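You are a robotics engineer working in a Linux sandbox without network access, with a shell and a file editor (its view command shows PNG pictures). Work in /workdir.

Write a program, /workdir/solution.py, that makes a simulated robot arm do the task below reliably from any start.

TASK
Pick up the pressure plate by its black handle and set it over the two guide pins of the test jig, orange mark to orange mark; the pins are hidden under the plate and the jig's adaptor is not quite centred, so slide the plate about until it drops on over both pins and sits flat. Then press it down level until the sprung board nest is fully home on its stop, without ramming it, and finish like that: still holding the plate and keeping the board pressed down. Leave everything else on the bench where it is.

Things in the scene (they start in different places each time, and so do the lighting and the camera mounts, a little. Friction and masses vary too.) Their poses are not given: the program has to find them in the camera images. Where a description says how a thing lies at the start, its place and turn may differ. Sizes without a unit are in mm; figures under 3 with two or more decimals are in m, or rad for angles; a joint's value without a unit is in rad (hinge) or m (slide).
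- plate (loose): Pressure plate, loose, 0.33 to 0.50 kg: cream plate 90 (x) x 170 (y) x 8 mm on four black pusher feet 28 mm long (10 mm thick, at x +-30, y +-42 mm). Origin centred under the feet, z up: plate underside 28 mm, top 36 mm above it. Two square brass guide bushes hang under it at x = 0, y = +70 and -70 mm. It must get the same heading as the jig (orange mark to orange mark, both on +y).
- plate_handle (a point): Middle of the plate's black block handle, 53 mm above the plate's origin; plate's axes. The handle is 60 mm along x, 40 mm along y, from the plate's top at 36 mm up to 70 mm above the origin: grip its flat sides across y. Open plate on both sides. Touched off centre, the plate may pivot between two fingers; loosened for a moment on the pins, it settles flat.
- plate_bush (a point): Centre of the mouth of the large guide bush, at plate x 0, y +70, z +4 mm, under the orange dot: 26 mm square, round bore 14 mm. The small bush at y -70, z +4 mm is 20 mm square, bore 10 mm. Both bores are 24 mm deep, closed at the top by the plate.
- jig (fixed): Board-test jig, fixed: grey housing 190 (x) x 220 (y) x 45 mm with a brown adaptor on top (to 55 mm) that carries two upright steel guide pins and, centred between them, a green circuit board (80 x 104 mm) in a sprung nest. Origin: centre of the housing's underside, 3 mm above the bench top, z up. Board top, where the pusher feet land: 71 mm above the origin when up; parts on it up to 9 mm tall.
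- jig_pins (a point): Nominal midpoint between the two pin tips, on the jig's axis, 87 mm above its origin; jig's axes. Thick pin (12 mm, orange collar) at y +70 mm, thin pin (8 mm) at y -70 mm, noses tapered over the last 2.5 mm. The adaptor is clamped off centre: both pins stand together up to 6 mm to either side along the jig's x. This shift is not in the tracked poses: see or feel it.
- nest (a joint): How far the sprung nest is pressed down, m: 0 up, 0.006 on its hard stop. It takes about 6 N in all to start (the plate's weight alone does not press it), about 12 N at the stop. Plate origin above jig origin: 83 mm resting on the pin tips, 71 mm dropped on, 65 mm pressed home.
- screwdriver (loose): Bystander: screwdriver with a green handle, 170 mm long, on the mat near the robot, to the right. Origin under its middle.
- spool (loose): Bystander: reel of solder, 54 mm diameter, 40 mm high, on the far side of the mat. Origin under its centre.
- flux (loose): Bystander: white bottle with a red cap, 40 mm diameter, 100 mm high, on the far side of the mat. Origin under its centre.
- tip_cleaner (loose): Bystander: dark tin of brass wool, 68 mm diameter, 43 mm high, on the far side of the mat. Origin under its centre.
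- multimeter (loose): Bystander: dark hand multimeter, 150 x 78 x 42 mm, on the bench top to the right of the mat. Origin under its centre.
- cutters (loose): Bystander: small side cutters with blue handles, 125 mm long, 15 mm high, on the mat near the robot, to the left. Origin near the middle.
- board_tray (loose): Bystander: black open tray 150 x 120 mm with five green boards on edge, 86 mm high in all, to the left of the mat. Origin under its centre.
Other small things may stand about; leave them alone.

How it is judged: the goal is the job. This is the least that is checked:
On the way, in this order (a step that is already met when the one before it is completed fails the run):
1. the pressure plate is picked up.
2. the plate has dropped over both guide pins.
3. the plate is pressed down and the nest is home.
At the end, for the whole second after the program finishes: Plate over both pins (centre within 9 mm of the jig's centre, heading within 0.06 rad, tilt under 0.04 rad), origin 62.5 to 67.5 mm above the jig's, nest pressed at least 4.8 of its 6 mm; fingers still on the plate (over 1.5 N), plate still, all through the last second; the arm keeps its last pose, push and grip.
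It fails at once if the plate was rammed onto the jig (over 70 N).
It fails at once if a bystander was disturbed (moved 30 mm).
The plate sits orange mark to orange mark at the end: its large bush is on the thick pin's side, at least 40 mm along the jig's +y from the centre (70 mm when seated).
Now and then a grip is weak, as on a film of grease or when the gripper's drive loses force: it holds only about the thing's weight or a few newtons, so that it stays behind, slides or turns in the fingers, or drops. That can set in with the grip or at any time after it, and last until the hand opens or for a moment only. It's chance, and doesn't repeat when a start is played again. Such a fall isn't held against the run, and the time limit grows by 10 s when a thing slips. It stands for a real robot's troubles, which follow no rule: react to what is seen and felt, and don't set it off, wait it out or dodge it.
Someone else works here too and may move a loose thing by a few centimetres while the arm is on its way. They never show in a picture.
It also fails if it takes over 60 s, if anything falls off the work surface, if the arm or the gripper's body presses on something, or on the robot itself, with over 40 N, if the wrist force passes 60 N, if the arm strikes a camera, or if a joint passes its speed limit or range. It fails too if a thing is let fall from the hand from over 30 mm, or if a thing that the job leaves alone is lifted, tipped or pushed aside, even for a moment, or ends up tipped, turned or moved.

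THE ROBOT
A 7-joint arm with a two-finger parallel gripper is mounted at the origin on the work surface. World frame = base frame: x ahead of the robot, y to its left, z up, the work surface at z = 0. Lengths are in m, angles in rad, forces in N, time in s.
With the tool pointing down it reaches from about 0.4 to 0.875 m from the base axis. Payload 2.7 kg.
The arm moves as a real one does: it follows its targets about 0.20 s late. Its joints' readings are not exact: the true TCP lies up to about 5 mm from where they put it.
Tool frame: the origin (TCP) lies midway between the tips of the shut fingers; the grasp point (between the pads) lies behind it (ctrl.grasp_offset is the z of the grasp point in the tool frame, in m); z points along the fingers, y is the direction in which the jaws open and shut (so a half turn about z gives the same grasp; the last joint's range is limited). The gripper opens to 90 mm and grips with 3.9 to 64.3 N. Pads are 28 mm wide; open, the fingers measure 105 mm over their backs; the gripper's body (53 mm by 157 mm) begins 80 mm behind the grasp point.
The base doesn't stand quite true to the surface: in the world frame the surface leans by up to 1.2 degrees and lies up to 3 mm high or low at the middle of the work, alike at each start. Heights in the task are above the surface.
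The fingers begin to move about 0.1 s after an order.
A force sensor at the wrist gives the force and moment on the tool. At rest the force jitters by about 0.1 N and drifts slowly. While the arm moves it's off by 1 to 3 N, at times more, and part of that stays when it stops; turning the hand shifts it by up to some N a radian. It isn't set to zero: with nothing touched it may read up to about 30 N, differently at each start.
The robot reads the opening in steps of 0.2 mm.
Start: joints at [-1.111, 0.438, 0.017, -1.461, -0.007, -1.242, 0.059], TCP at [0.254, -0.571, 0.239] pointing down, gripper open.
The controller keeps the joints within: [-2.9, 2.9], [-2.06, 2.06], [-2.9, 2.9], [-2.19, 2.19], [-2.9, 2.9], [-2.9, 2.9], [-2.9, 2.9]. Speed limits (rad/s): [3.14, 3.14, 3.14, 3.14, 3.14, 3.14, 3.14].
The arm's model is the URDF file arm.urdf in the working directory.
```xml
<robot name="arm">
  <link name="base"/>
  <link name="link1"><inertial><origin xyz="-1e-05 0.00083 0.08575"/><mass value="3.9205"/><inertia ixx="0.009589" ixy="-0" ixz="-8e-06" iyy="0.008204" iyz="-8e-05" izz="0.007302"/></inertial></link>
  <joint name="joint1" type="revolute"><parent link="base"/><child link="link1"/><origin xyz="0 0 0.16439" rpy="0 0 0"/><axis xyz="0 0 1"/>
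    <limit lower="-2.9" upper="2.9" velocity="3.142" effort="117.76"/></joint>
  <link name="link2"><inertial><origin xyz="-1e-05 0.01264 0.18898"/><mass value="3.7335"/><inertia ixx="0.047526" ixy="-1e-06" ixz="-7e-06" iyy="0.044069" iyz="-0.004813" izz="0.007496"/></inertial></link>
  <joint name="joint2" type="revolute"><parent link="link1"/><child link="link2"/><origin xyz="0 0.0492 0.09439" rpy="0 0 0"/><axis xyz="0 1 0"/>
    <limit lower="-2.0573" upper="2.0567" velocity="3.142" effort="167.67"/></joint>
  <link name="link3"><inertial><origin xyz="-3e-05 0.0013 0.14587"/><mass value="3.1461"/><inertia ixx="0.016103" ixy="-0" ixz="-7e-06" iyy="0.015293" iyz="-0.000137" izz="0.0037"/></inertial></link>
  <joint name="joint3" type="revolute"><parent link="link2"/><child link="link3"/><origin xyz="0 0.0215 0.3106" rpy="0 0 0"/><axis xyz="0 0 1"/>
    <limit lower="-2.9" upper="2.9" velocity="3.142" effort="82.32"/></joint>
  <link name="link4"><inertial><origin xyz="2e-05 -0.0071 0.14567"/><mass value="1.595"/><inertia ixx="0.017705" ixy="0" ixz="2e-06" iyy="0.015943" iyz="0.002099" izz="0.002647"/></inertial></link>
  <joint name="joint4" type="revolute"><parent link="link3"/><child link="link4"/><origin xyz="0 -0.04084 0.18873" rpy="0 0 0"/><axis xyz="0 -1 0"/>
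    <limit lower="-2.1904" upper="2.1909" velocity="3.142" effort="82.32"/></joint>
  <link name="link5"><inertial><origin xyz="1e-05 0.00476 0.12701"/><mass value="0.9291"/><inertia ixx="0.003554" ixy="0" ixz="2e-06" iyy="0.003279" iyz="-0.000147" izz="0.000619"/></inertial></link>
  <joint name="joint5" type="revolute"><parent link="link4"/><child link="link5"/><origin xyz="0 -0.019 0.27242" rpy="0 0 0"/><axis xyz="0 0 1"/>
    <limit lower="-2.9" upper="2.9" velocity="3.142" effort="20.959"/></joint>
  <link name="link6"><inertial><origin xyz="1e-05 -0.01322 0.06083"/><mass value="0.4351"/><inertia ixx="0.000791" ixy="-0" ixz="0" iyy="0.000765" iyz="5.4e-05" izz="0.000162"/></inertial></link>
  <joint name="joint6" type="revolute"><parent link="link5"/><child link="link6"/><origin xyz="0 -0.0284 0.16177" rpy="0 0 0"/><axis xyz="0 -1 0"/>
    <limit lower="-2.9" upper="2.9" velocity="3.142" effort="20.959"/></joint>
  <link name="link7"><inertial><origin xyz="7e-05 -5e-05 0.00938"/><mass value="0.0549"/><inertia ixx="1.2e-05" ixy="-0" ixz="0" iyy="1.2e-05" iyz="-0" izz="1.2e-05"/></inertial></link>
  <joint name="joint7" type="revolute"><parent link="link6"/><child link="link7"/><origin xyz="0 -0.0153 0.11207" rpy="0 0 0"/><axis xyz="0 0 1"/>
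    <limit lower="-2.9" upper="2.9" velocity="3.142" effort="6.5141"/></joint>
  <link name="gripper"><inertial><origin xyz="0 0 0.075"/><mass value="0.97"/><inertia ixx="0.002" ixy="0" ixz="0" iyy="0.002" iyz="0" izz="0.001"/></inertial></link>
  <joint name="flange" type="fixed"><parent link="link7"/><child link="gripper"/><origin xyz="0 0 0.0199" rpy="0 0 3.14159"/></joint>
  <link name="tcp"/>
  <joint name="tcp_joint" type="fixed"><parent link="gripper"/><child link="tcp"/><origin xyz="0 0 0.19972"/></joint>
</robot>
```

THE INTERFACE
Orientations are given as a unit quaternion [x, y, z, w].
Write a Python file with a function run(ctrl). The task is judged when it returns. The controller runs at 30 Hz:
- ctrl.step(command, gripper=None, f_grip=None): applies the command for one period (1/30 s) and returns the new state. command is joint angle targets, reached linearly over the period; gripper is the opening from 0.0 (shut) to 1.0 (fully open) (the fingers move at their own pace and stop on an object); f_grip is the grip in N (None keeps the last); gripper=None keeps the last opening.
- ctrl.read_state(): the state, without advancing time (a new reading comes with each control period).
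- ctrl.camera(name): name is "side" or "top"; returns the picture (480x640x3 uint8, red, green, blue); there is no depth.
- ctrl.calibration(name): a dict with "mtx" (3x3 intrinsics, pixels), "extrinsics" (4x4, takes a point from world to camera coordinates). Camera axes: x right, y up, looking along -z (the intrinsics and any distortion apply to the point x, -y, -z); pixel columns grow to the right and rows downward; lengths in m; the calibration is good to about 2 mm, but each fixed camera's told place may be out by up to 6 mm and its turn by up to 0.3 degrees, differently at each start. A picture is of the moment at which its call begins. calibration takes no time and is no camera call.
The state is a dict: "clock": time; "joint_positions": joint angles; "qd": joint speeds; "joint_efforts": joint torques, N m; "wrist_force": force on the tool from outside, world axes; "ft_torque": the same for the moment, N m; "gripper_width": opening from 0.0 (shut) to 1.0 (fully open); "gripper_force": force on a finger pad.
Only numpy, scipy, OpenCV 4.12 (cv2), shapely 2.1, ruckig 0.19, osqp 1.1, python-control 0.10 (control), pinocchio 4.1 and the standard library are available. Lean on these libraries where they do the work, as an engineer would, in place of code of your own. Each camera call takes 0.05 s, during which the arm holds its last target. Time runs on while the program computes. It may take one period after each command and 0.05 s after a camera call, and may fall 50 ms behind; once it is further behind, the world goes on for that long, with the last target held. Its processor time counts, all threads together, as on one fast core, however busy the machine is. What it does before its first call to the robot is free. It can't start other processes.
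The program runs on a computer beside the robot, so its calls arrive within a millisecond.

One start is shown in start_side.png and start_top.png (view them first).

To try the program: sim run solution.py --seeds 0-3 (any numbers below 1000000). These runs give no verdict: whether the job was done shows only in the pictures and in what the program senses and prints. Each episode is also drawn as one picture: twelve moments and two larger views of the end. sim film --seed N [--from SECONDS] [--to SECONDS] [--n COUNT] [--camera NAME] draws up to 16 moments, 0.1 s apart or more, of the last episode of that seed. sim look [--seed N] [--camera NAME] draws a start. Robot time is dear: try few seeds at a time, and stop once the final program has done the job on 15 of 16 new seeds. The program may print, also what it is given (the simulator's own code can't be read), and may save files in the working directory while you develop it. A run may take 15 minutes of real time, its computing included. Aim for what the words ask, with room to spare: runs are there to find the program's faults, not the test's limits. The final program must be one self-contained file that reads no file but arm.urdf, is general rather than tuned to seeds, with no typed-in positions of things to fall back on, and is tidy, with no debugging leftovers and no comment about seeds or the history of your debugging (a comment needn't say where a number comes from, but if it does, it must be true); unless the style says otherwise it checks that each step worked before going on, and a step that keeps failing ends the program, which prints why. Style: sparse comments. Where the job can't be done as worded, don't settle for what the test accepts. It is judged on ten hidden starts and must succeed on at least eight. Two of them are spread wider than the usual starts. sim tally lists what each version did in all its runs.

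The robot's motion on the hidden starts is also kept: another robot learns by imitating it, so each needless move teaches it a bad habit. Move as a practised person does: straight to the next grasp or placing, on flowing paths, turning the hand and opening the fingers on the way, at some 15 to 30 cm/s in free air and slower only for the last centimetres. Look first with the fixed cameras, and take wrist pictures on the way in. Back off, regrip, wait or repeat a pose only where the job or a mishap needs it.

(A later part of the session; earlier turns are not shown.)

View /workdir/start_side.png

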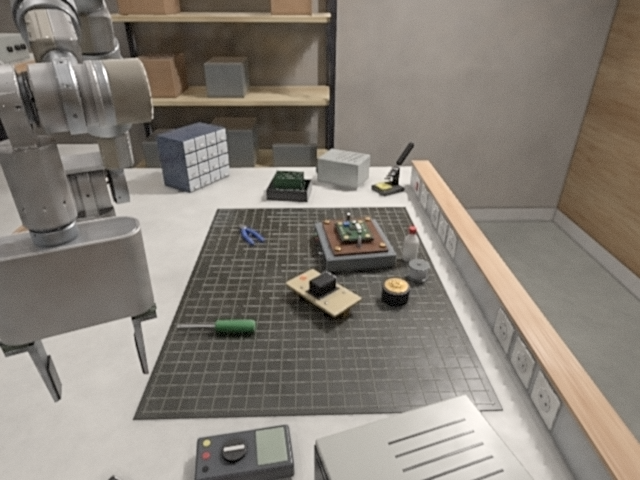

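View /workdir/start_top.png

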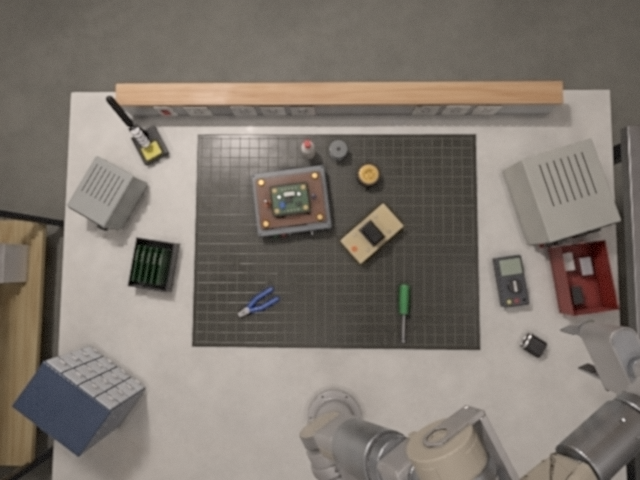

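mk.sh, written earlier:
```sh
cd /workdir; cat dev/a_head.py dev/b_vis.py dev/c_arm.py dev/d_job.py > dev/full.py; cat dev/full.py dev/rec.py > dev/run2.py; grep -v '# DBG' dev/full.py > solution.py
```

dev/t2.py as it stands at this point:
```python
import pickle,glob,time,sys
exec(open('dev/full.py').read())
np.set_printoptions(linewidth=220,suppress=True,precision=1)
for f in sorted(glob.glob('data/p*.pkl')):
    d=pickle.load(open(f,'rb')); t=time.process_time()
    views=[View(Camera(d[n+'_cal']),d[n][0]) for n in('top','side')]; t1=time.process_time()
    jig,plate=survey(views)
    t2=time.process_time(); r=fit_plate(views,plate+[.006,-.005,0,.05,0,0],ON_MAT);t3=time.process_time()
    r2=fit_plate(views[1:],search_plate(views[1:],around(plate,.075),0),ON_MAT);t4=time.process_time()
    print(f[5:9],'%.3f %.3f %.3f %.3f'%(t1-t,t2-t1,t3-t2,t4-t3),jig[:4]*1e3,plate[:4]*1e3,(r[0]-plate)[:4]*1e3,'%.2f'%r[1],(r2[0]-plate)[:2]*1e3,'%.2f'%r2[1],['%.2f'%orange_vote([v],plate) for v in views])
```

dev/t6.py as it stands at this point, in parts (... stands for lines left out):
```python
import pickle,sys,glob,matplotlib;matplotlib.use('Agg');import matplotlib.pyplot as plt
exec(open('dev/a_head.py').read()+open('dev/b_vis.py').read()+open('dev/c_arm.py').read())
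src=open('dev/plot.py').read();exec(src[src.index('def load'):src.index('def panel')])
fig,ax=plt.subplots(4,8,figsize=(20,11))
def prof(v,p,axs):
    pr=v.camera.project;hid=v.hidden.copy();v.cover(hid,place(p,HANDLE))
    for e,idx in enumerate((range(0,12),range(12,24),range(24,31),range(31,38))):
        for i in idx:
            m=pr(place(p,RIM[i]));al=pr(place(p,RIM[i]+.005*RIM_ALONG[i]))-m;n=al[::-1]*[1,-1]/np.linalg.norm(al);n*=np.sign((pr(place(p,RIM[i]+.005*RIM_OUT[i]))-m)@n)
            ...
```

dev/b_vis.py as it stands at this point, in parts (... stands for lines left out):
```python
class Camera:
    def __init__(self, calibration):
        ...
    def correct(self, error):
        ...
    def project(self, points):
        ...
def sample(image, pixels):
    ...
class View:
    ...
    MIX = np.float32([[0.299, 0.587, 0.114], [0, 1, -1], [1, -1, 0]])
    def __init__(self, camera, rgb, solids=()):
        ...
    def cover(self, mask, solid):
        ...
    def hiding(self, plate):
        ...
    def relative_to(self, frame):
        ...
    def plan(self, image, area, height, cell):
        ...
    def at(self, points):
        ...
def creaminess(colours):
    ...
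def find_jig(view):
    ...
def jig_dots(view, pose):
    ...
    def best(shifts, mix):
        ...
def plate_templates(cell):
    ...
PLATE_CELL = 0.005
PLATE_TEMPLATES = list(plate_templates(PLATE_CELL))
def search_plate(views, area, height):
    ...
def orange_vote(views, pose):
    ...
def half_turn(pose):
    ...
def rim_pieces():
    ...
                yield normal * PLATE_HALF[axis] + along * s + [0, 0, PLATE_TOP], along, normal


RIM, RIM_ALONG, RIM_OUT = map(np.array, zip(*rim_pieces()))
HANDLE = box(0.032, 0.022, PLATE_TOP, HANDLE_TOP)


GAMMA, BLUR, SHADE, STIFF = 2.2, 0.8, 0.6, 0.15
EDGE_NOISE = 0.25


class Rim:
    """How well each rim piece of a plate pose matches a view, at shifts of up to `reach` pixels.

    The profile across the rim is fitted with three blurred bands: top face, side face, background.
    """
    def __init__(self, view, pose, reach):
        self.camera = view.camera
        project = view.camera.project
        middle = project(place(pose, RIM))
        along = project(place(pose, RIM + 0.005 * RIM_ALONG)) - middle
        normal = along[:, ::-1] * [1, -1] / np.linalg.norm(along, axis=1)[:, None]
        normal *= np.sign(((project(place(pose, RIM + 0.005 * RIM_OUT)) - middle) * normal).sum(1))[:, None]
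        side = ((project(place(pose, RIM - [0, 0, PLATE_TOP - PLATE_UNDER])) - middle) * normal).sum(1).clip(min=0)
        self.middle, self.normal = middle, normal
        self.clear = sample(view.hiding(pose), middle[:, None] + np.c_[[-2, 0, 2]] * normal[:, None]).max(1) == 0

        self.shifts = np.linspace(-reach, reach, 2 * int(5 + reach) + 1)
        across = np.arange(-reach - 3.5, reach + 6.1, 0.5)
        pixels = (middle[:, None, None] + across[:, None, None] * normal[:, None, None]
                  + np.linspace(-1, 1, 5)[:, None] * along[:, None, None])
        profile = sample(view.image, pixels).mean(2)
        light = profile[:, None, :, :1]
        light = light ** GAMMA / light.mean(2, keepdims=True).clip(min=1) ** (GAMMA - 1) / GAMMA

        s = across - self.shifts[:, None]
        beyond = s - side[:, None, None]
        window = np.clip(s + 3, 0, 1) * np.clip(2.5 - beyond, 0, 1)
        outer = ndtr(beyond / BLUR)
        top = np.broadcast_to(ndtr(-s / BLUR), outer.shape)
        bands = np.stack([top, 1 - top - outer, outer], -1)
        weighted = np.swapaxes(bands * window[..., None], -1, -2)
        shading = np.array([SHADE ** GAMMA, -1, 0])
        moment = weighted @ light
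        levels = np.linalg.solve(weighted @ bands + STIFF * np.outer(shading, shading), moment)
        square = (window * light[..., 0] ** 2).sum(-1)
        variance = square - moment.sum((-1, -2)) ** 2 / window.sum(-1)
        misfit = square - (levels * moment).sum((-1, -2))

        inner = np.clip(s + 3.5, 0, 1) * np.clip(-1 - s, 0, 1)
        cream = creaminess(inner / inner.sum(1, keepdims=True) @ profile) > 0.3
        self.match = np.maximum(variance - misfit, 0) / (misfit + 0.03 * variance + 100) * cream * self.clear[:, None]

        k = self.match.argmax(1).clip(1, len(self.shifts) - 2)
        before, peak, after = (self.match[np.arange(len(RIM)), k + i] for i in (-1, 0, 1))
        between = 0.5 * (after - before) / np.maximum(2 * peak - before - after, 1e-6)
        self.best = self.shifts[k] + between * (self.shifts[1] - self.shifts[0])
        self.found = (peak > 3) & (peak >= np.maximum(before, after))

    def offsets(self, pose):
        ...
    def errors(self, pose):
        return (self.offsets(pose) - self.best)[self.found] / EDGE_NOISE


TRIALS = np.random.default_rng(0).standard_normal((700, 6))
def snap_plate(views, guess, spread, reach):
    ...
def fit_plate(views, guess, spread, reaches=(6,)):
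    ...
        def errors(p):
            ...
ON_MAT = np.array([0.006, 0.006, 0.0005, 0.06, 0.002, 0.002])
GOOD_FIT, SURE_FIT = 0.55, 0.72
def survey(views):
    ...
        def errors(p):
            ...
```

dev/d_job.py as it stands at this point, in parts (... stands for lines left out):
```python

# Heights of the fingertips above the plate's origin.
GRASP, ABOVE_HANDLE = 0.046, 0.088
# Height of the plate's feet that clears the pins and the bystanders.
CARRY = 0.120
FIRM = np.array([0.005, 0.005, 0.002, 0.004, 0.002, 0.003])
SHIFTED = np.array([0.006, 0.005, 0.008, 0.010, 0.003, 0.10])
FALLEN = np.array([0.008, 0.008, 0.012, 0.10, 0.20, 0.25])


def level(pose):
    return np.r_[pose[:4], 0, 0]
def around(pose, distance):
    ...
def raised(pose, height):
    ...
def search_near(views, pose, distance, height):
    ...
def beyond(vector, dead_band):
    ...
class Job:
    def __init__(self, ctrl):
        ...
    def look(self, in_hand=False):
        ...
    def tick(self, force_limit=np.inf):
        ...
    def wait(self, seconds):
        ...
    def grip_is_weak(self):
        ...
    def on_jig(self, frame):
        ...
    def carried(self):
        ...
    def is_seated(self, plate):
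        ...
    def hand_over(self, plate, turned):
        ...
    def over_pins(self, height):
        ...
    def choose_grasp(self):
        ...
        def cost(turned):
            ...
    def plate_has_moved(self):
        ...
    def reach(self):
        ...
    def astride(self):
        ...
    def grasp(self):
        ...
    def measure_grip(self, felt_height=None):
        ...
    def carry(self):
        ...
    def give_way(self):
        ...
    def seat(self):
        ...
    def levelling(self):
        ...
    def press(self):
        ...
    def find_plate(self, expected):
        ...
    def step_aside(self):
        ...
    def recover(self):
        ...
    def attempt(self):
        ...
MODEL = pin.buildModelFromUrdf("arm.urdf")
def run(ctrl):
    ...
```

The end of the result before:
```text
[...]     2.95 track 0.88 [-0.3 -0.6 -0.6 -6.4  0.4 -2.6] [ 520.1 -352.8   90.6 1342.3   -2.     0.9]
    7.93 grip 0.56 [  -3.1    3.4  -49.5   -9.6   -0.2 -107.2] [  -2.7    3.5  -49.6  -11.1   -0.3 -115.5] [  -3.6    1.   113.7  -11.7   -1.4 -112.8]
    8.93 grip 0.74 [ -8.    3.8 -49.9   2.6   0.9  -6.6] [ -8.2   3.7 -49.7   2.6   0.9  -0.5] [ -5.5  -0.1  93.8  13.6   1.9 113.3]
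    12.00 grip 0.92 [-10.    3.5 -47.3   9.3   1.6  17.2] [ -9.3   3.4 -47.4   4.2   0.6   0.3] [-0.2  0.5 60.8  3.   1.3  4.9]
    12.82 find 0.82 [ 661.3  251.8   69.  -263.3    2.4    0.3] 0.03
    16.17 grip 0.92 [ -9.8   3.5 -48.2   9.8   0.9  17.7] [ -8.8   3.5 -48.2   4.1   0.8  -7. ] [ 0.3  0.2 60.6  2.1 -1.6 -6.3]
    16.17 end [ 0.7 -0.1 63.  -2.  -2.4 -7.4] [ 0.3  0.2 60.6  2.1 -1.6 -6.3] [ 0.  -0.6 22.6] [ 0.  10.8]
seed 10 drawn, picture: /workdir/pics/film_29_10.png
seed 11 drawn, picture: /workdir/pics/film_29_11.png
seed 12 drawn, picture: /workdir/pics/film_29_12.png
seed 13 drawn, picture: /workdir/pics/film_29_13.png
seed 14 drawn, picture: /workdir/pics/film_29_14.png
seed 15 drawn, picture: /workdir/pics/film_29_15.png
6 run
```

```bash
cd /workdir; cat > dev/common.py <<'E'
import pickle,sys,glob,time
exec(open('dev/full.py').read())
np.set_printoptions(linewidth=220,suppress=True,precision=1)
src=open('dev/plot.py').read();exec(src[src.index('def load'):src.index('def panel')])
def tile(rgb,c,pts,lines,z=6,h=40):
    u,v=c.round().astype(int); t=cv2.resize(cv2.getRectSubPix(rgb,(2*h,2*h),(float(u)-.5,float(v)-.5)),None,fx=z,fy=z,interpolation=cv2.INTER_CUBIC)
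    f=lambda p:tuple(((p-[u-h,v-h]+.5)*z-.5).round().astype(int).tolist())
    for p in lines: cv2.circle(t,f(p),1,(0,255,255),-1)
    for p in pts: cv2.circle(t,f(p),1,(255,0,0),-1)
    return t
RUNS=[f[6:-4] for f in sorted(glob.glob('data/r*.pkl'))]
EDG=(range(0,12),range(12,24),range(24,31),range(31,38))
E
cat > dev/t7.py <<'E'
exec(open('dev/common.py').read())
T=[];T2=[]
for k in RUNS:
    L,a,D=load(k);cams={n:Camera(L[n+'_cal']) for n in('top','side')}
    v0=[View(cams[n],im) for n,_,im in L['pics'][:2]];jig,plate=survey(v0)
    p=raised(level(jig),.065);out=''
    for n,st,im in L['pics'][-2:]:
        a.state=st;v=View(cams[n],im,a.solids());r=Rim(v,p,2)
        out+=' | '+' '.join('%5.2f(%d)'%(np.median(r.best[e][r.found[e]]),r.found[e].sum()) if r.found[e].any() else '    -   ' for e in map(list,EDG))
    T.append(tile(im,r.middle.mean(0),(r.middle+r.best[:,None]*r.normal)[r.found],r.middle))
    d,f=jig_dots(v0[1],jig);pr=cams['side'].project(place(jig,JIG_DOTS));T2.append(tile(L['pics'][1][2],pr.mean(0),d[f],pr,z=5,h=48))
    print('%5s'%k,(jig[:4]*1e3).round(),out,(d-pr)[:,1])
for n,t in(('z0',T),('z1',T2)):
    t=(t+[t[0]*0]*3)[:len(t)//4*4+4*(len(t)%4>0)][:16];cv2.imwrite(n+'.png',np.vstack([np.hstack(t[i:i+4]) for i in range(0,len(t),4)])[:,:,::-1])
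E
python dev/t7.py
```

View /workdir/z0.png

View /workdir/z1.png

```text
 1672 [ 584. -286.    0.  270.]  |     -     0.04(2)     -    -0.18(6) |  0.05(12) -0.38(6)  0.51(7) -0.59(3) [-0.2 -0.1 -0.   0.   0.1  0.  -0.   0. ]
 2569 [ 662.  252.   -0. -271.]  | -0.30(4) -0.13(1)  0.08(7)     -    | -0.29(6)  0.18(10)  1.39(7)     -    [ 1.2  0.2  0.2  0.4  0.   0.  -0.2 -0.1]
 2726 [537. 262.   0. -12.]  | -0.11(6)     -    -0.02(7)     -    | -0.03(12)  0.12(8)  0.44(7) -0.07(1) [ 0.1 -0.6 -0.2 -0.2  0.1  0.  -0.   0.2]
 3688 [ 570.  190.    0. -209.]  | -0.19(4)     -     0.08(7)     -    | -0.60(5)  0.90(11)  0.48(7) -0.44(1) [-0.2  0.1 -0.4 -0.1  0.2 -0.2  0.2  0.2]
  427 [ 522.  268.    0. -242.]  | -0.30(1)  0.01(7) -0.05(7)     -    | -0.32(3)  0.07(9)  0.42(7)     -    [ 0.1 -0.  -0.1 -0.2 -0.1  0.1 -0.   0.2]
 4459 [ 588. -215.    1. -193.]  | -0.03(3) -0.12(1)     -    -0.06(6) | -0.25(9)  0.24(12) -0.14(5) -0.06(1) [ 0.1 -0.1  0.1 -0.1 -0.2 -0.1  0.   0.1]
 5217 [638. 111.   0. 189.]  | -0.03(3)     -     0.06(2)     -    |  0.15(12)  0.22(5)  0.51(7) -0.48(2) [-0.1 -0.1 -0.2 -0.  -0.1  0.3  0.2  0.4]
 5729 [ 560.  234.    0. -290.]  | -0.04(6)  0.03(1) -0.21(7)     -    | -0.53(6)  0.27(10)  0.29(7) -0.23(2) [-0.1 -0.5 -0.2 -0.2  0.3 -0.1  0.1  0.4]
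 7139 [ 607. -141.    1.  218.]  |     -    -0.19(1)     -    -0.02(3) |  0.18(12) -0.62(5)  1.36(7) -0.25(3) [-0.3  0.1 -0.1 -0.  -0.1  0.1  0.  -0.1]
 8646 [ 556.   83.    0. -280.]  | -0.29(2)     -    -0.51(7)     -    | -0.69(6)  0.30(12)  1.18(7) -0.24(1) [ 0.1  1.3 -0.2  0.  -0.1 -0.1 -0.   0.2]
```

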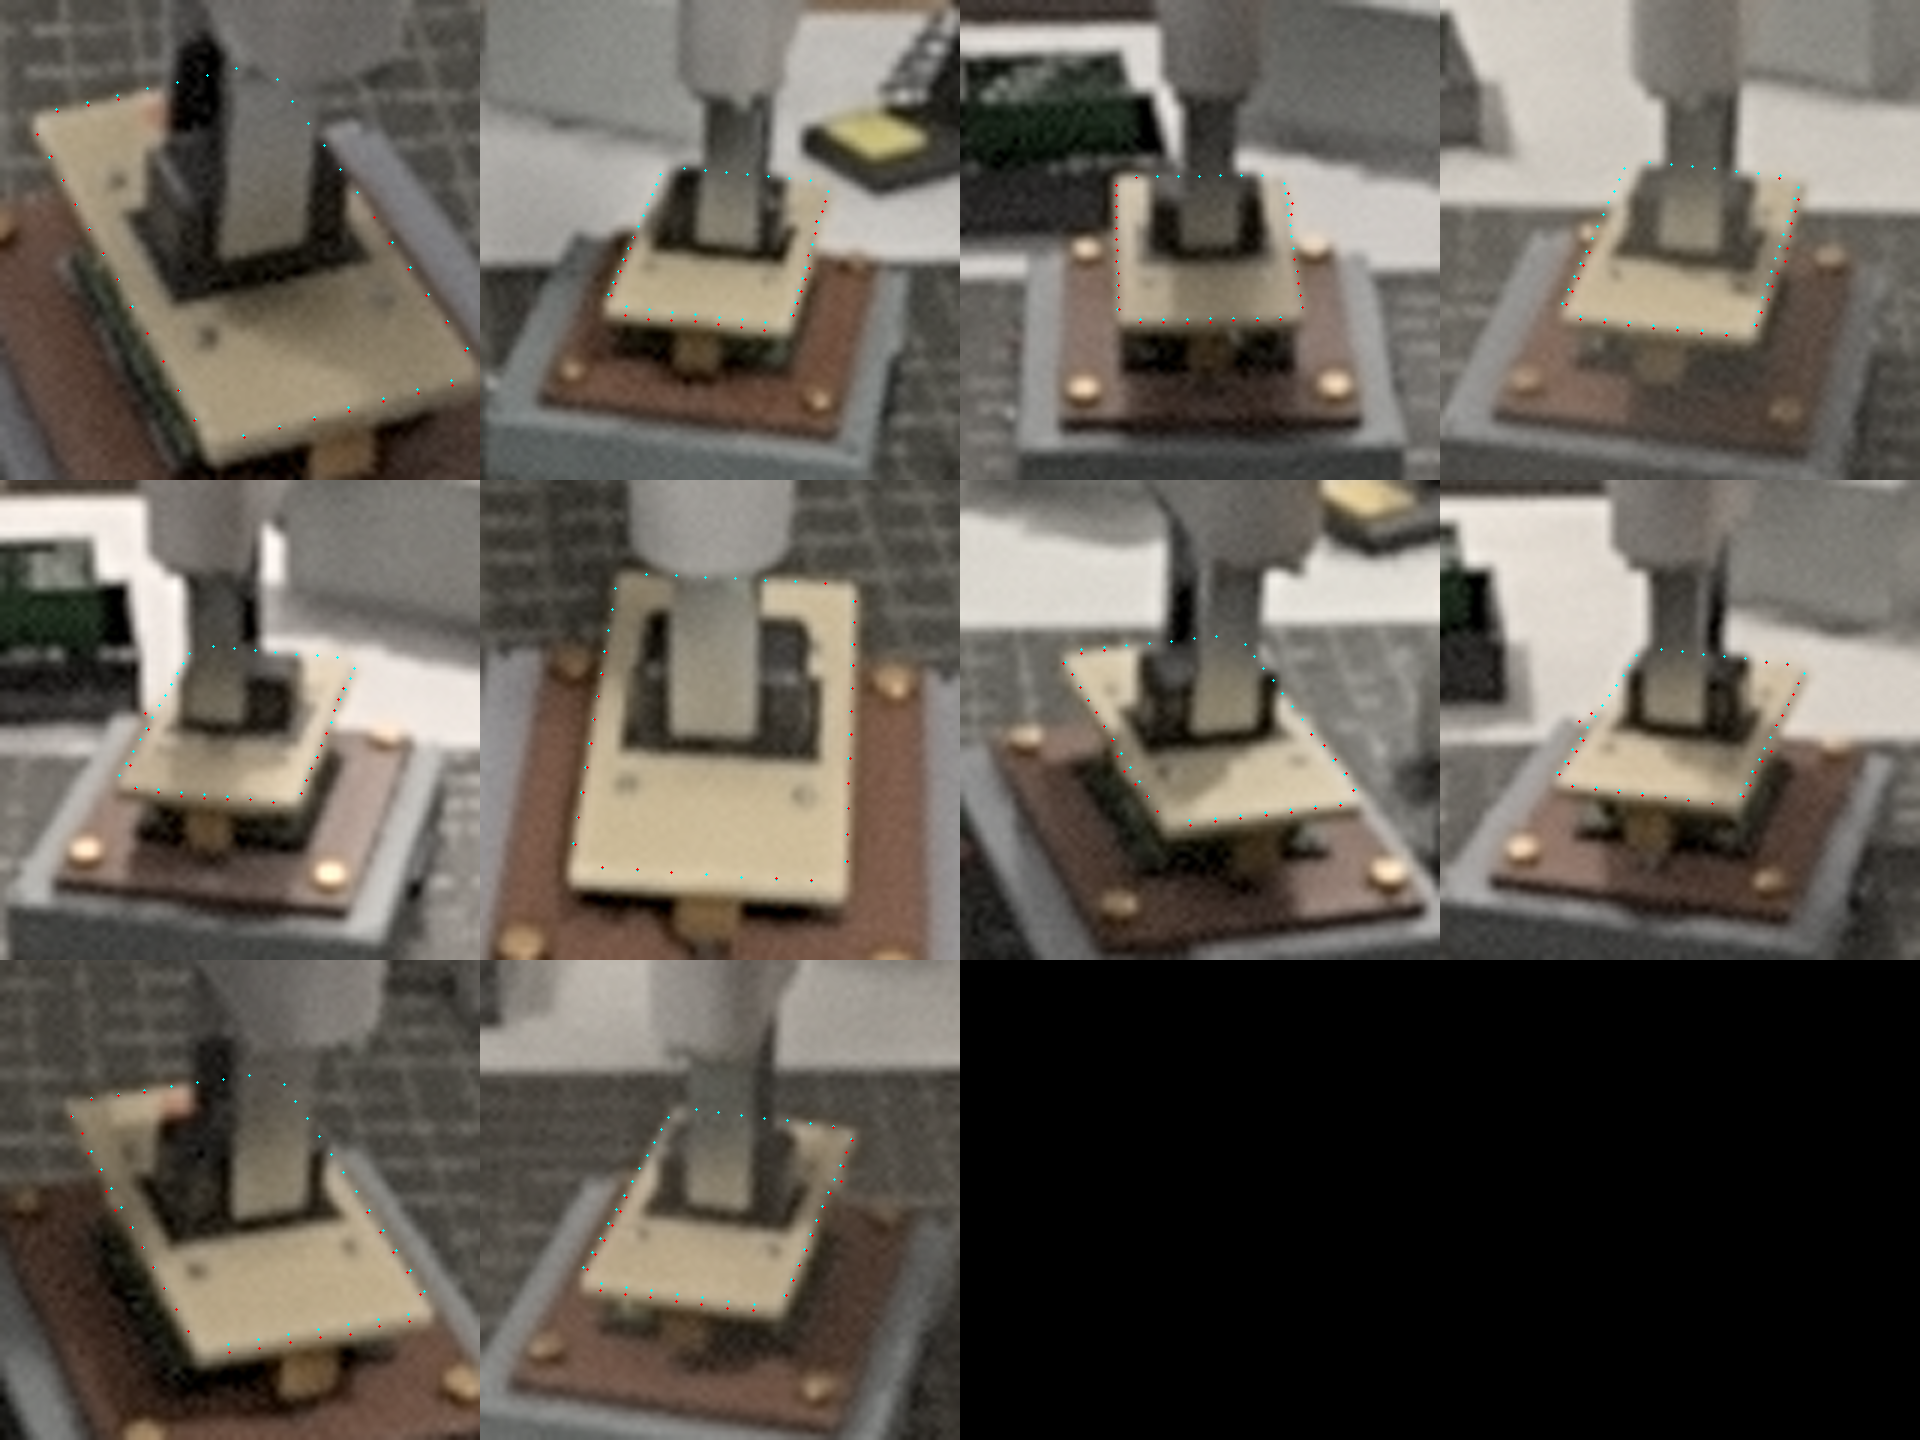

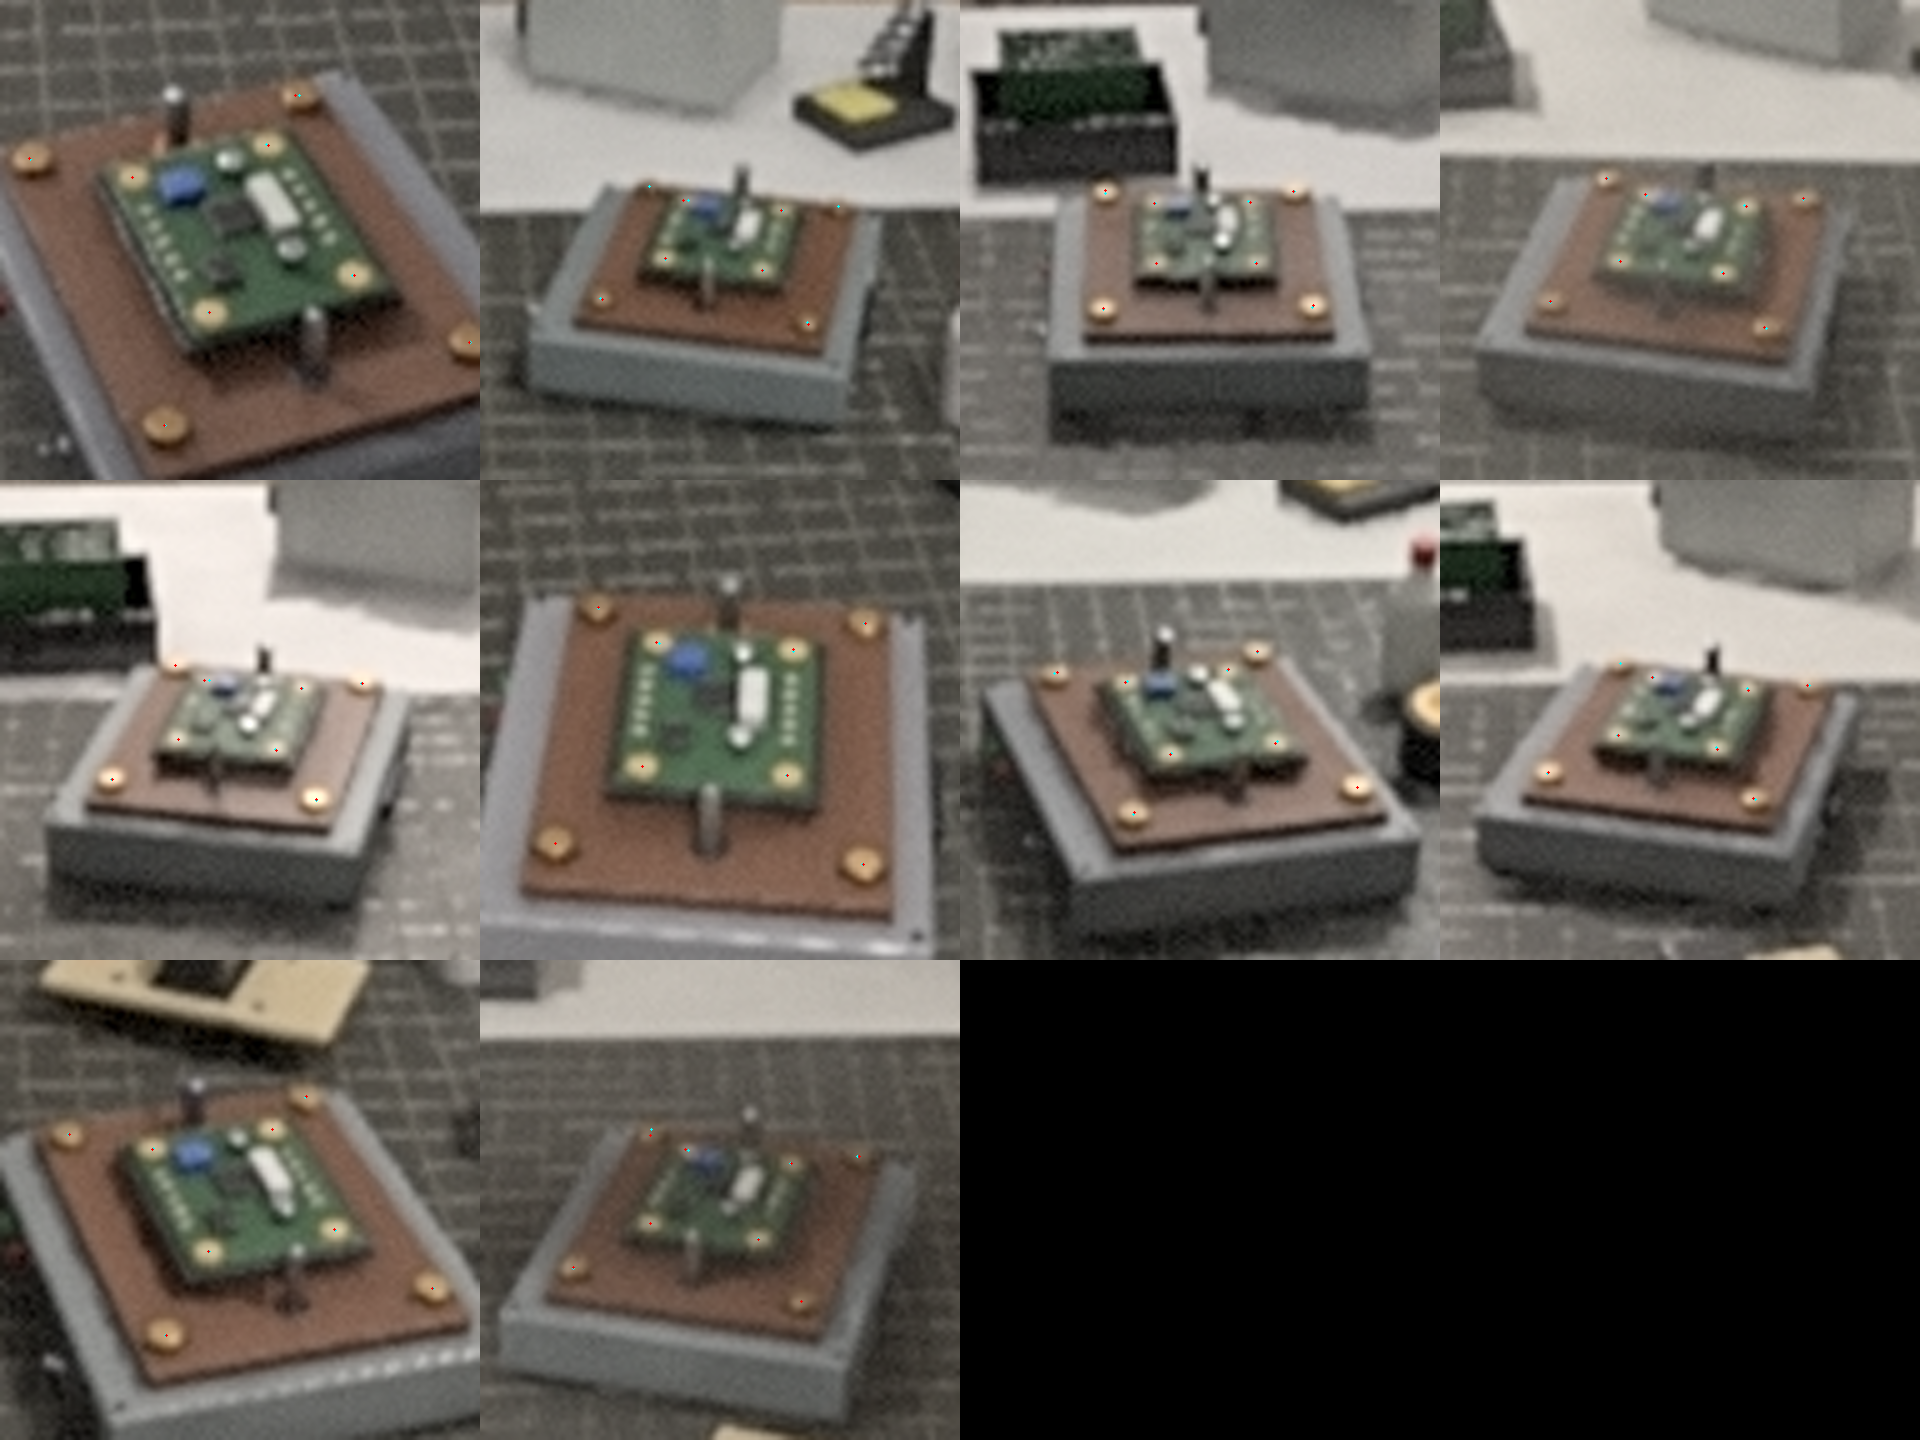

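```bash
cd /workdir; cat > dev/t8.py <<'E'
exec(open('dev/common.py').read())
import itertools
S=[]
for k in RUNS:
    L,a,D=load(k);cams={n:Camera(L[n+'_cal']) for n in('top','side')}
    v0=[View(cams[n],im) for n,_,im in L['pics'][:2]];jig,plate=survey(v0);vs=[]
    for n,st,im in L['pics'][-2:]: a.state=st;vs.append(View(cams[n],im,a.solids()))
    S.append((raised(level(jig),.0645),vs))
res=[]
for GAMMA,BLUR,SHADE,STIFF in itertools.product((1,1.5,2.2),(.5,.65,.8,.95),(.6,.75,.9),(.01,.05,.15,.5)):
    E=[];n=0
    for p,vs in S:
        e=[]
        for v in vs:
            r=Rim(v,p,2);n+=r.found.sum();e+=[np.median(r.best[i][r.found[i]]) if r.found[i].sum()>1 else np.nan for i in map(list,EDG)]
        E.append(e)
    E=np.array(E);res.append((np.sqrt(np.nanmean(E[:,4:]**2)),np.sqrt(np.nanmean(E[:,:4]**2)),GAMMA,BLUR,SHADE,STIFF,n,np.nanmean(E[:,4:],0),E[:,6]))
res.sort(key=lambda r:r[0])
np.set_printoptions(precision=2)
for r in res[:14]+[r for r in res if r[2]==2.2][:5]:print('%.2f %.2f'%r[:2],*r[2:])
E
OMP_NUM_THREADS=1 python dev/t8.py 2>&1 | grep -v -i warn
```

```text
0.33 0.21 2.2 0.95 0.75 0.5 355 [-0.32  0.09  0.08 -0.19] [ 0.22 -0.   -0.24  0.03 -0.13 -0.04  0.04 -0.23  0.63  0.55]
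0.34 0.20 1 0.5 0.75 0.15 353 [-0.22  0.2   0.02 -0.1 ] [ 0.42 -0.27  0.01  0.5  -0.06  0.2   0.33 -0.07 -0.22 -0.64]
0.36 0.20 1 0.65 0.75 0.05 356 [-0.21  0.17  0.07 -0.09] [ 0.41 -0.35  0.32  0.53 -0.04  0.16  0.32  0.35 -0.29 -0.72]
0.36 0.16 1.5 0.5 0.75 0.5 350 [-0.29  0.12 -0.17 -0.17] [ 0.33 -0.43 -0.27  0.27 -0.25 -0.02  0.24 -0.27 -0.56 -0.76]
0.36 0.23 2.2 0.8 0.75 0.5 355 [-0.33  0.07  0.21 -0.21] [ 0.21  0.52 -0.07  0.1  -0.06 -0.14  0.12 -0.11  0.74  0.77]
0.36 0.20 1 0.5 0.75 0.05 354 [-0.21  0.19  0.11 -0.1 ] [ 0.43 -0.3   0.27  0.51  0.05  0.17  0.52  0.33 -0.22 -0.68]
0.38 0.23 1 0.5 0.6 0.05 353 [-0.18  0.25  0.16 -0.1 ] [ 0.44 -0.27  0.31  0.53  0.15  0.19  0.63  0.39 -0.18 -0.63]
0.38 0.20 1 0.65 0.75 0.01 356 [-0.18  0.2   0.13 -0.09] [ 0.41 -0.38  0.41  0.57  0.08  0.14  0.69  0.39 -0.29 -0.74]
0.38 0.19 1 0.65 0.9 0.01 355 [-0.21  0.22  0.09 -0.09] [ 0.41 -0.39  0.4   0.51  0.03  0.13  0.5   0.39 -0.3  -0.75]
0.38 0.21 1 0.8 0.75 0.01 354 [-0.13  0.21  0.12 -0.07] [ 0.4  -0.44  0.48  0.61  0.15  0.13  0.53  0.41 -0.35 -0.77]
0.38 0.16 1.5 0.8 0.75 0.15 353 [-0.24  0.11 -0.11 -0.14] [ 0.33 -0.61  0.22  0.37 -0.01 -0.1   0.36  0.13 -0.85 -0.92]
0.38 0.19 1 0.5 0.9 0.01 355 [-0.21  0.25  0.13 -0.1 ] [ 0.43 -0.33  0.36  0.52  0.1   0.15  0.64  0.37 -0.24 -0.71]
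0.38 0.24 2.2 0.65 0.75 0.5 356 [-0.34  0.05  0.27 -0.24] [ 0.21  0.77 -0.01  0.15 -0.02 -0.2   0.18 -0.05  0.83  0.85]
0.39 0.20 1 0.8 0.75 0.05 355 [-0.2   0.17 -0.01 -0.07] [ 0.39 -0.39  0.36  0.55 -0.77  0.16  0.32  0.34 -0.34 -0.74]
0.33 0.21 2.2 0.95 0.75 0.5 355 [-0.32  0.09  0.08 -0.19] [ 0.22 -0.   -0.24  0.03 -0.13 -0.04  0.04 -0.23  0.63  0.55]
0.36 0.23 2.2 0.8 0.75 0.5 355 [-0.33  0.07  0.21 -0.21] [ 0.21  0.52 -0.07  0.1  -0.06 -0.14  0.12 -0.11  0.74  0.77]
0.38 0.24 2.2 0.65 0.75 0.5 356 [-0.34  0.05  0.27 -0.24] [ 0.21  0.77 -0.01  0.15 -0.02 -0.2   0.18 -0.05  0.83  0.85]
0.40 0.25 2.2 0.5 0.75 0.5 353 [-0.36  0.05  0.29 -0.26] [ 0.2   0.85  0.03  0.18  0.03 -0.24  0.21 -0.02  0.84  0.87]
0.44 0.18 2.2 0.95 0.6 0.5 349 [-0.24  0.14  0.49 -0.19] [0.45 1.06 0.16 0.26 0.17  nan 0.23 0.03 1.05 0.99]
```

```bash
cd /workdir; python - <<'E'
s=open('dev/b_vis.py').read()
s=s.replace("2.2, 0.8, 0.6, 0.15","2.2, 0.9, 0.77, 0.5").replace("EDGE_NOISE = 0.25\n","")
s=s.replace("        self.middle, self.normal = middle, normal\n","        self.middle, self.normal, self.noise = middle, normal, 0.25 + 0.1 * side\n")
s=s.replace("(self.offsets(pose) - self.best)[self.found] / EDGE_NOISE","((self.offsets(pose) - self.best) / self.noise)[self.found]")
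open('dev/b_vis.py','w').write(s)
s=open('dev/d_job.py').read()
s=s.replace("FIRM = np.array([0.005, 0.005, 0.002,","FIRM = np.array([0.005, 0.005, 0.0008,")
open('dev/d_job.py','w').write(s)
E
sh dev/mk.sh; cat > dev/t9.py <<'E'
exec(open('dev/common.py').read())
T=[]
for k in RUNS:
    L,a,D=load(k);cams={n:Camera(L[n+'_cal']) for n in('top','side')}
    v0=[View(cams[n],im) for n,_,im in L['pics'][:2]];jig,plate=survey(v0);P=L['pics'];first=True
    for note in L['notes']:
        if note[1]!='grip':continue
        i=max(i for i in range(len(P)) if P[i][1]['clock']<note[0]);vs=[]
        for n,st,im in P[i-1:i+1]: a.state=st;vs.append(View(cams[n],im,a.solids()).relative_to(a.hand))
        g=np.array([0,0,-.046,np.pi*round(note[4][3]/np.pi),0,0])
        f=fit_plate(vs,g,FIRM);s=fit_plate(vs,g,SHIFTED)
        o=[fit_plate(vs,g+d,FIRM)[1] for d in np.array([[0,0,.006,0,0,0],[0,0,.012,0,0,0],[0,0,0,0,0,.06],[0,0,0,0,0,.15]])]
        sd=fit_plate(vs[1:],g,FIRM)[0]
        print('%5s'%k,f[0]*1e3,'%.2f'%f[1],(s[0]-f[0])*1e3,'%.2f'%s[1],np.array(o)*100,(sd-f[0])[:2]*1e3,[Rim(v,f[0],1).clear.sum().item() for v in vs])
        if first:
            r=Rim(vs[1],f[0],2);T.append(tile(im,r.middle.mean(0),(r.middle+r.best[:,None]*r.normal)[r.found],r.middle));first=False
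t=(T+[T[0]*0]*3)[:12];cv2.imwrite('z0.png',np.vstack([np.hstack(t[i:i+4]) for i in range(0,len(t),4)])[:,:,::-1])
E
python dev/t9.py
```

View /workdir/z0.png

```text
 1672 [  2.8  -2.2 -47.5  -3.7  -1.9  -0.6] 0.81 [  3.5   7.5  -6.1   3.2   1.5 -18. ] 0.97 [71.4 73.5 55.3 54.1] [-0.5 -0.6] [9, 28]
 1672 [  3.1  -2.7 -46.8   0.9  -2.8  -1.9] 0.71 [  4.1   8.1  -6.5   4.7   2.3 -26.1] 0.86 [60.  64.7 52.8 51.4] [-0.3 -0.3] [7, 28]
 1672 [  3.1  -1.3 -47.9  -4.5  -1.9   2.2] 0.83 [ 2.8  6.4 -5.9  3.2 -0.   3.9] 0.97 [63.6 62.5 72.7 50. ] [-0.2 -0.3] [7, 28]
 2569 [ -8.    5.4 -45.6   0.9  -0.1   0. ] 0.61 [  1.4   0.1  -0.6  -0.2   0.3 -36.7] 0.55 [52.6 36.8 57.9 61.5] [-0.1 -0.4] [12, 26]
 2569 [ -8.2   5.7 -45.5   0.3  -0.4  -0. ] 0.74 [ 0.  -0.1  0.4  1.3  0.1  4.1] 0.72 [74.4 47.4 72.5 53.7] [0.2 1.4] [10, 29]
 2569 [ -8.7   5.7 -43.8   2.6  -0.9   0.2] 0.90 [  0.7  -0.4   1.5   0.4   0.8 -13. ] 0.87 [87.2 62.5 85.  76.2] [-0.3  5.3] [12, 27]
 2569 [ -8.3   5.7 -44.3   1.7  -0.8  -0. ] 0.92 [  0.5  -0.3   1.1   1.3   0.7 -11.8] 0.92 [87.2 59.  84.6 78. ] [-0.4  3.7] [12, 27]
 2726 [    2.     -6.8   -45.  -3144.1    -0.1    -0.7] 0.96 [ -1.1   0.1   0.7  -0.5   0.7 -33.4] 0.98 [88.9 86.4 90.5 83.3] [-0.1  0.6] [13, 32]
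 2726 [    2.     -6.8   -45.  -3143.3     0.3    -0.1] 0.95 [ -0.3   0.1   0.7  -1.3   0.9 -10.4] 0.93 [88.4 76.7 92.7 92.3] [0. 0.] [13, 30]
 2726 [    2.     -6.6   -44.9 -3141.3     0.4    -0.2] 0.84 [ 0.2  0.2  1.1 -0.2 -0.2  5.3] 0.89 [84.4 68.9 92.7 90. ] [-0.1 -0.6] [13, 32]
 3688 [ -6.3   5.7 -45.8  -1.6   0.2  -1.2] 0.84 [  2.6  -0.   -0.9  -6.2  -1.6 -65.5] 0.90 [78.1 60.5 74.2 61.8] [0.5 0.8] [5, 26]
 3688 [ -6.4   5.9 -46.   -3.5  -0.4  -0.5] 0.79 [  2.1  -0.1   0.7  -5.9   1.6 -51.7] 0.88 [59.4 54.5 81.2 67.6] [ 0.3 -0.1] [6, 27]
 3688 [ -6.3   6.  -45.7  -1.7  -0.1   0.4] 0.92 [-0.1 -0.   0.1 -2.   0.3  6.5] 0.94 [94.4 52.9 94.6 78.9] [ 0.3 -0.3] [9, 27]
  427 [ 10.5   6.5 -44.8   2.3   0.   -1.7] 0.83 [  0.9  -0.2   0.6  -0.3  -0.4 -26.9] 0.84 [76.2 59.5 78.6 60.5] [-1.1  2.6] [15, 27]
  427 [ 10.8   6.5 -44.3   3.3   0.4  -1.2] 0.90 [  0.8  -0.2   0.5  -1.8  -0.3 -21.5] 0.88 [88.1 70.7 85.4 68.4] [-1.2  2.4] [16, 26]
  427 [ 10.8   6.5 -44.9   3.9  -0.2  -1.8] 0.82 [  2.1  -0.1  -0.2   1.   -1.3 -56.3] 0.85 [82.5 67.5 84.2 71.1] [-0.8  2.7] [14, 26]
 4459 [ -0.    7.3 -46.8  -2.3  -0.7   0.1] 0.98 [ 0.   0.  -0.3 -0.9 -0.9 -1.4] 0.98 [72.5 88.6 97.6 87.5] [ 0.1 -1.1] [11, 30]
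 4459 [  0.    7.4 -46.8  -2.   -0.5   0.3] 0.98 [-0.1  0.  -0.2 -0.6 -0.5  4.1] 0.98 [95.1 91.2 97.5 87.5] [ 0.  -1.1] [11, 30]
 4459 [  0.    7.6 -47.   -1.3  -0.6   0.1] 0.97 [ 0.   0.1 -0.4 -0.6 -0.8 -0.6] 0.97 [95.  93.9 97.5 84.6] [ 0.1 -1.2] [11, 29]
 5217 [  0.6   5.2 -45.6   0.1   0.5   0.5] 0.84 [-0.5  0.   0.5  3.1  1.2  6.5] 0.88 [78.1 52.9 84.8 71.9] [0.1 0. ] [5, 27]
 5217 [  1.3   5.  -46.5  -0.2  -0.9  -0.1] 0.97 [ 0.1  0.  -0.2 -0.8 -0.9 -0.3] 0.97 [65.6 58.8 87.5 69.7] [-0.3 -1. ] [5, 27]
 5217 [  1.6   5.  -46.    0.1  -0.6  -1.1] 0.94 [  0.5  -0.    0.   -3.6   0.2 -11. ] 0.97 [87.5 63.2 81.8 68.8] [-0.  -0.8] [5, 27]
 5729 [  1.2   4.6 -45.6  -2.2   0.2   0.2] 0.85 [-0.1 -0.1  0.3 -2.8  0.5  5.5] 0.85 [82.5 53.7 84.6 70. ] [0.4 0.7] [13, 27]
 5729 [  1.3   4.6 -45.8  -3.1   0.3  -0.4] 0.88 [  0.9  -0.   -0.2  -6.1  -0.1 -18.6] 0.88 [85.  48.7 82.1 70. ] [0.3 0.2] [13, 27]
 5729 [  1.6   4.8 -46.2  -2.5  -0.1  -0.4] 0.92 [  0.7  -0.   -0.2  -4.5  -0.6 -17. ] 0.95 [87.5 51.2 89.7 75. ] [0.6 0.2] [13, 26]
 7139 [ -3.8   6.3 -46.7   0.3   1.1   2.3] 0.94 [-0.5 -0.1 -0.2  5.3 -0.7 23.7] 0.91 [80.  81.5 90.9 63.6] [-0.4 -1.4] [5, 27]
 7139 [ -3.7   6.4 -46.8  -0.3   1.    2.2] 0.97 [-0.4 -0.1 -0.4  4.2 -0.2 24.2] 0.94 [83.3 85.2 87.9 66.7] [-0.4 -1.6] [6, 27]
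 7139 [ -4.2   6.5 -46.4  -2.6   0.9   3.1] 0.94 [-1.  -0.3 -0.4  5.6 -1.5 38.3] 0.94 [81.2 82.1 94.1 59.4] [-0.1 -0.3] [5, 27]
 8646 [   7.     0.1  -46.4 3140.7    0.1   -1.3] 0.77 [  0.4   0.1  -1.9   0.9   0.2 -25.7] 0.83 [57.1 48.6 79.3 53.3] [0.2 3.8] [3, 27]
 8646 [   7.     0.2  -46.3 3140.9   -0.5   -1.1] 0.87 [ -0.6   0.2  -0.5  -4.1  -0.9 -24. ] 0.93 [61.1 59.5 93.1 60. ] [-0.   0.6] [3, 28]
 8646 [   6.7    0.2  -45.8 3141.5   -0.1   -1.8] 0.90 [ -1.1   0.3  -0.4  -4.7   0.5 -37. ] 1.00 [69.4 63.2 89.7 53.3] [ 0.2 -1.6] [3, 26]
```

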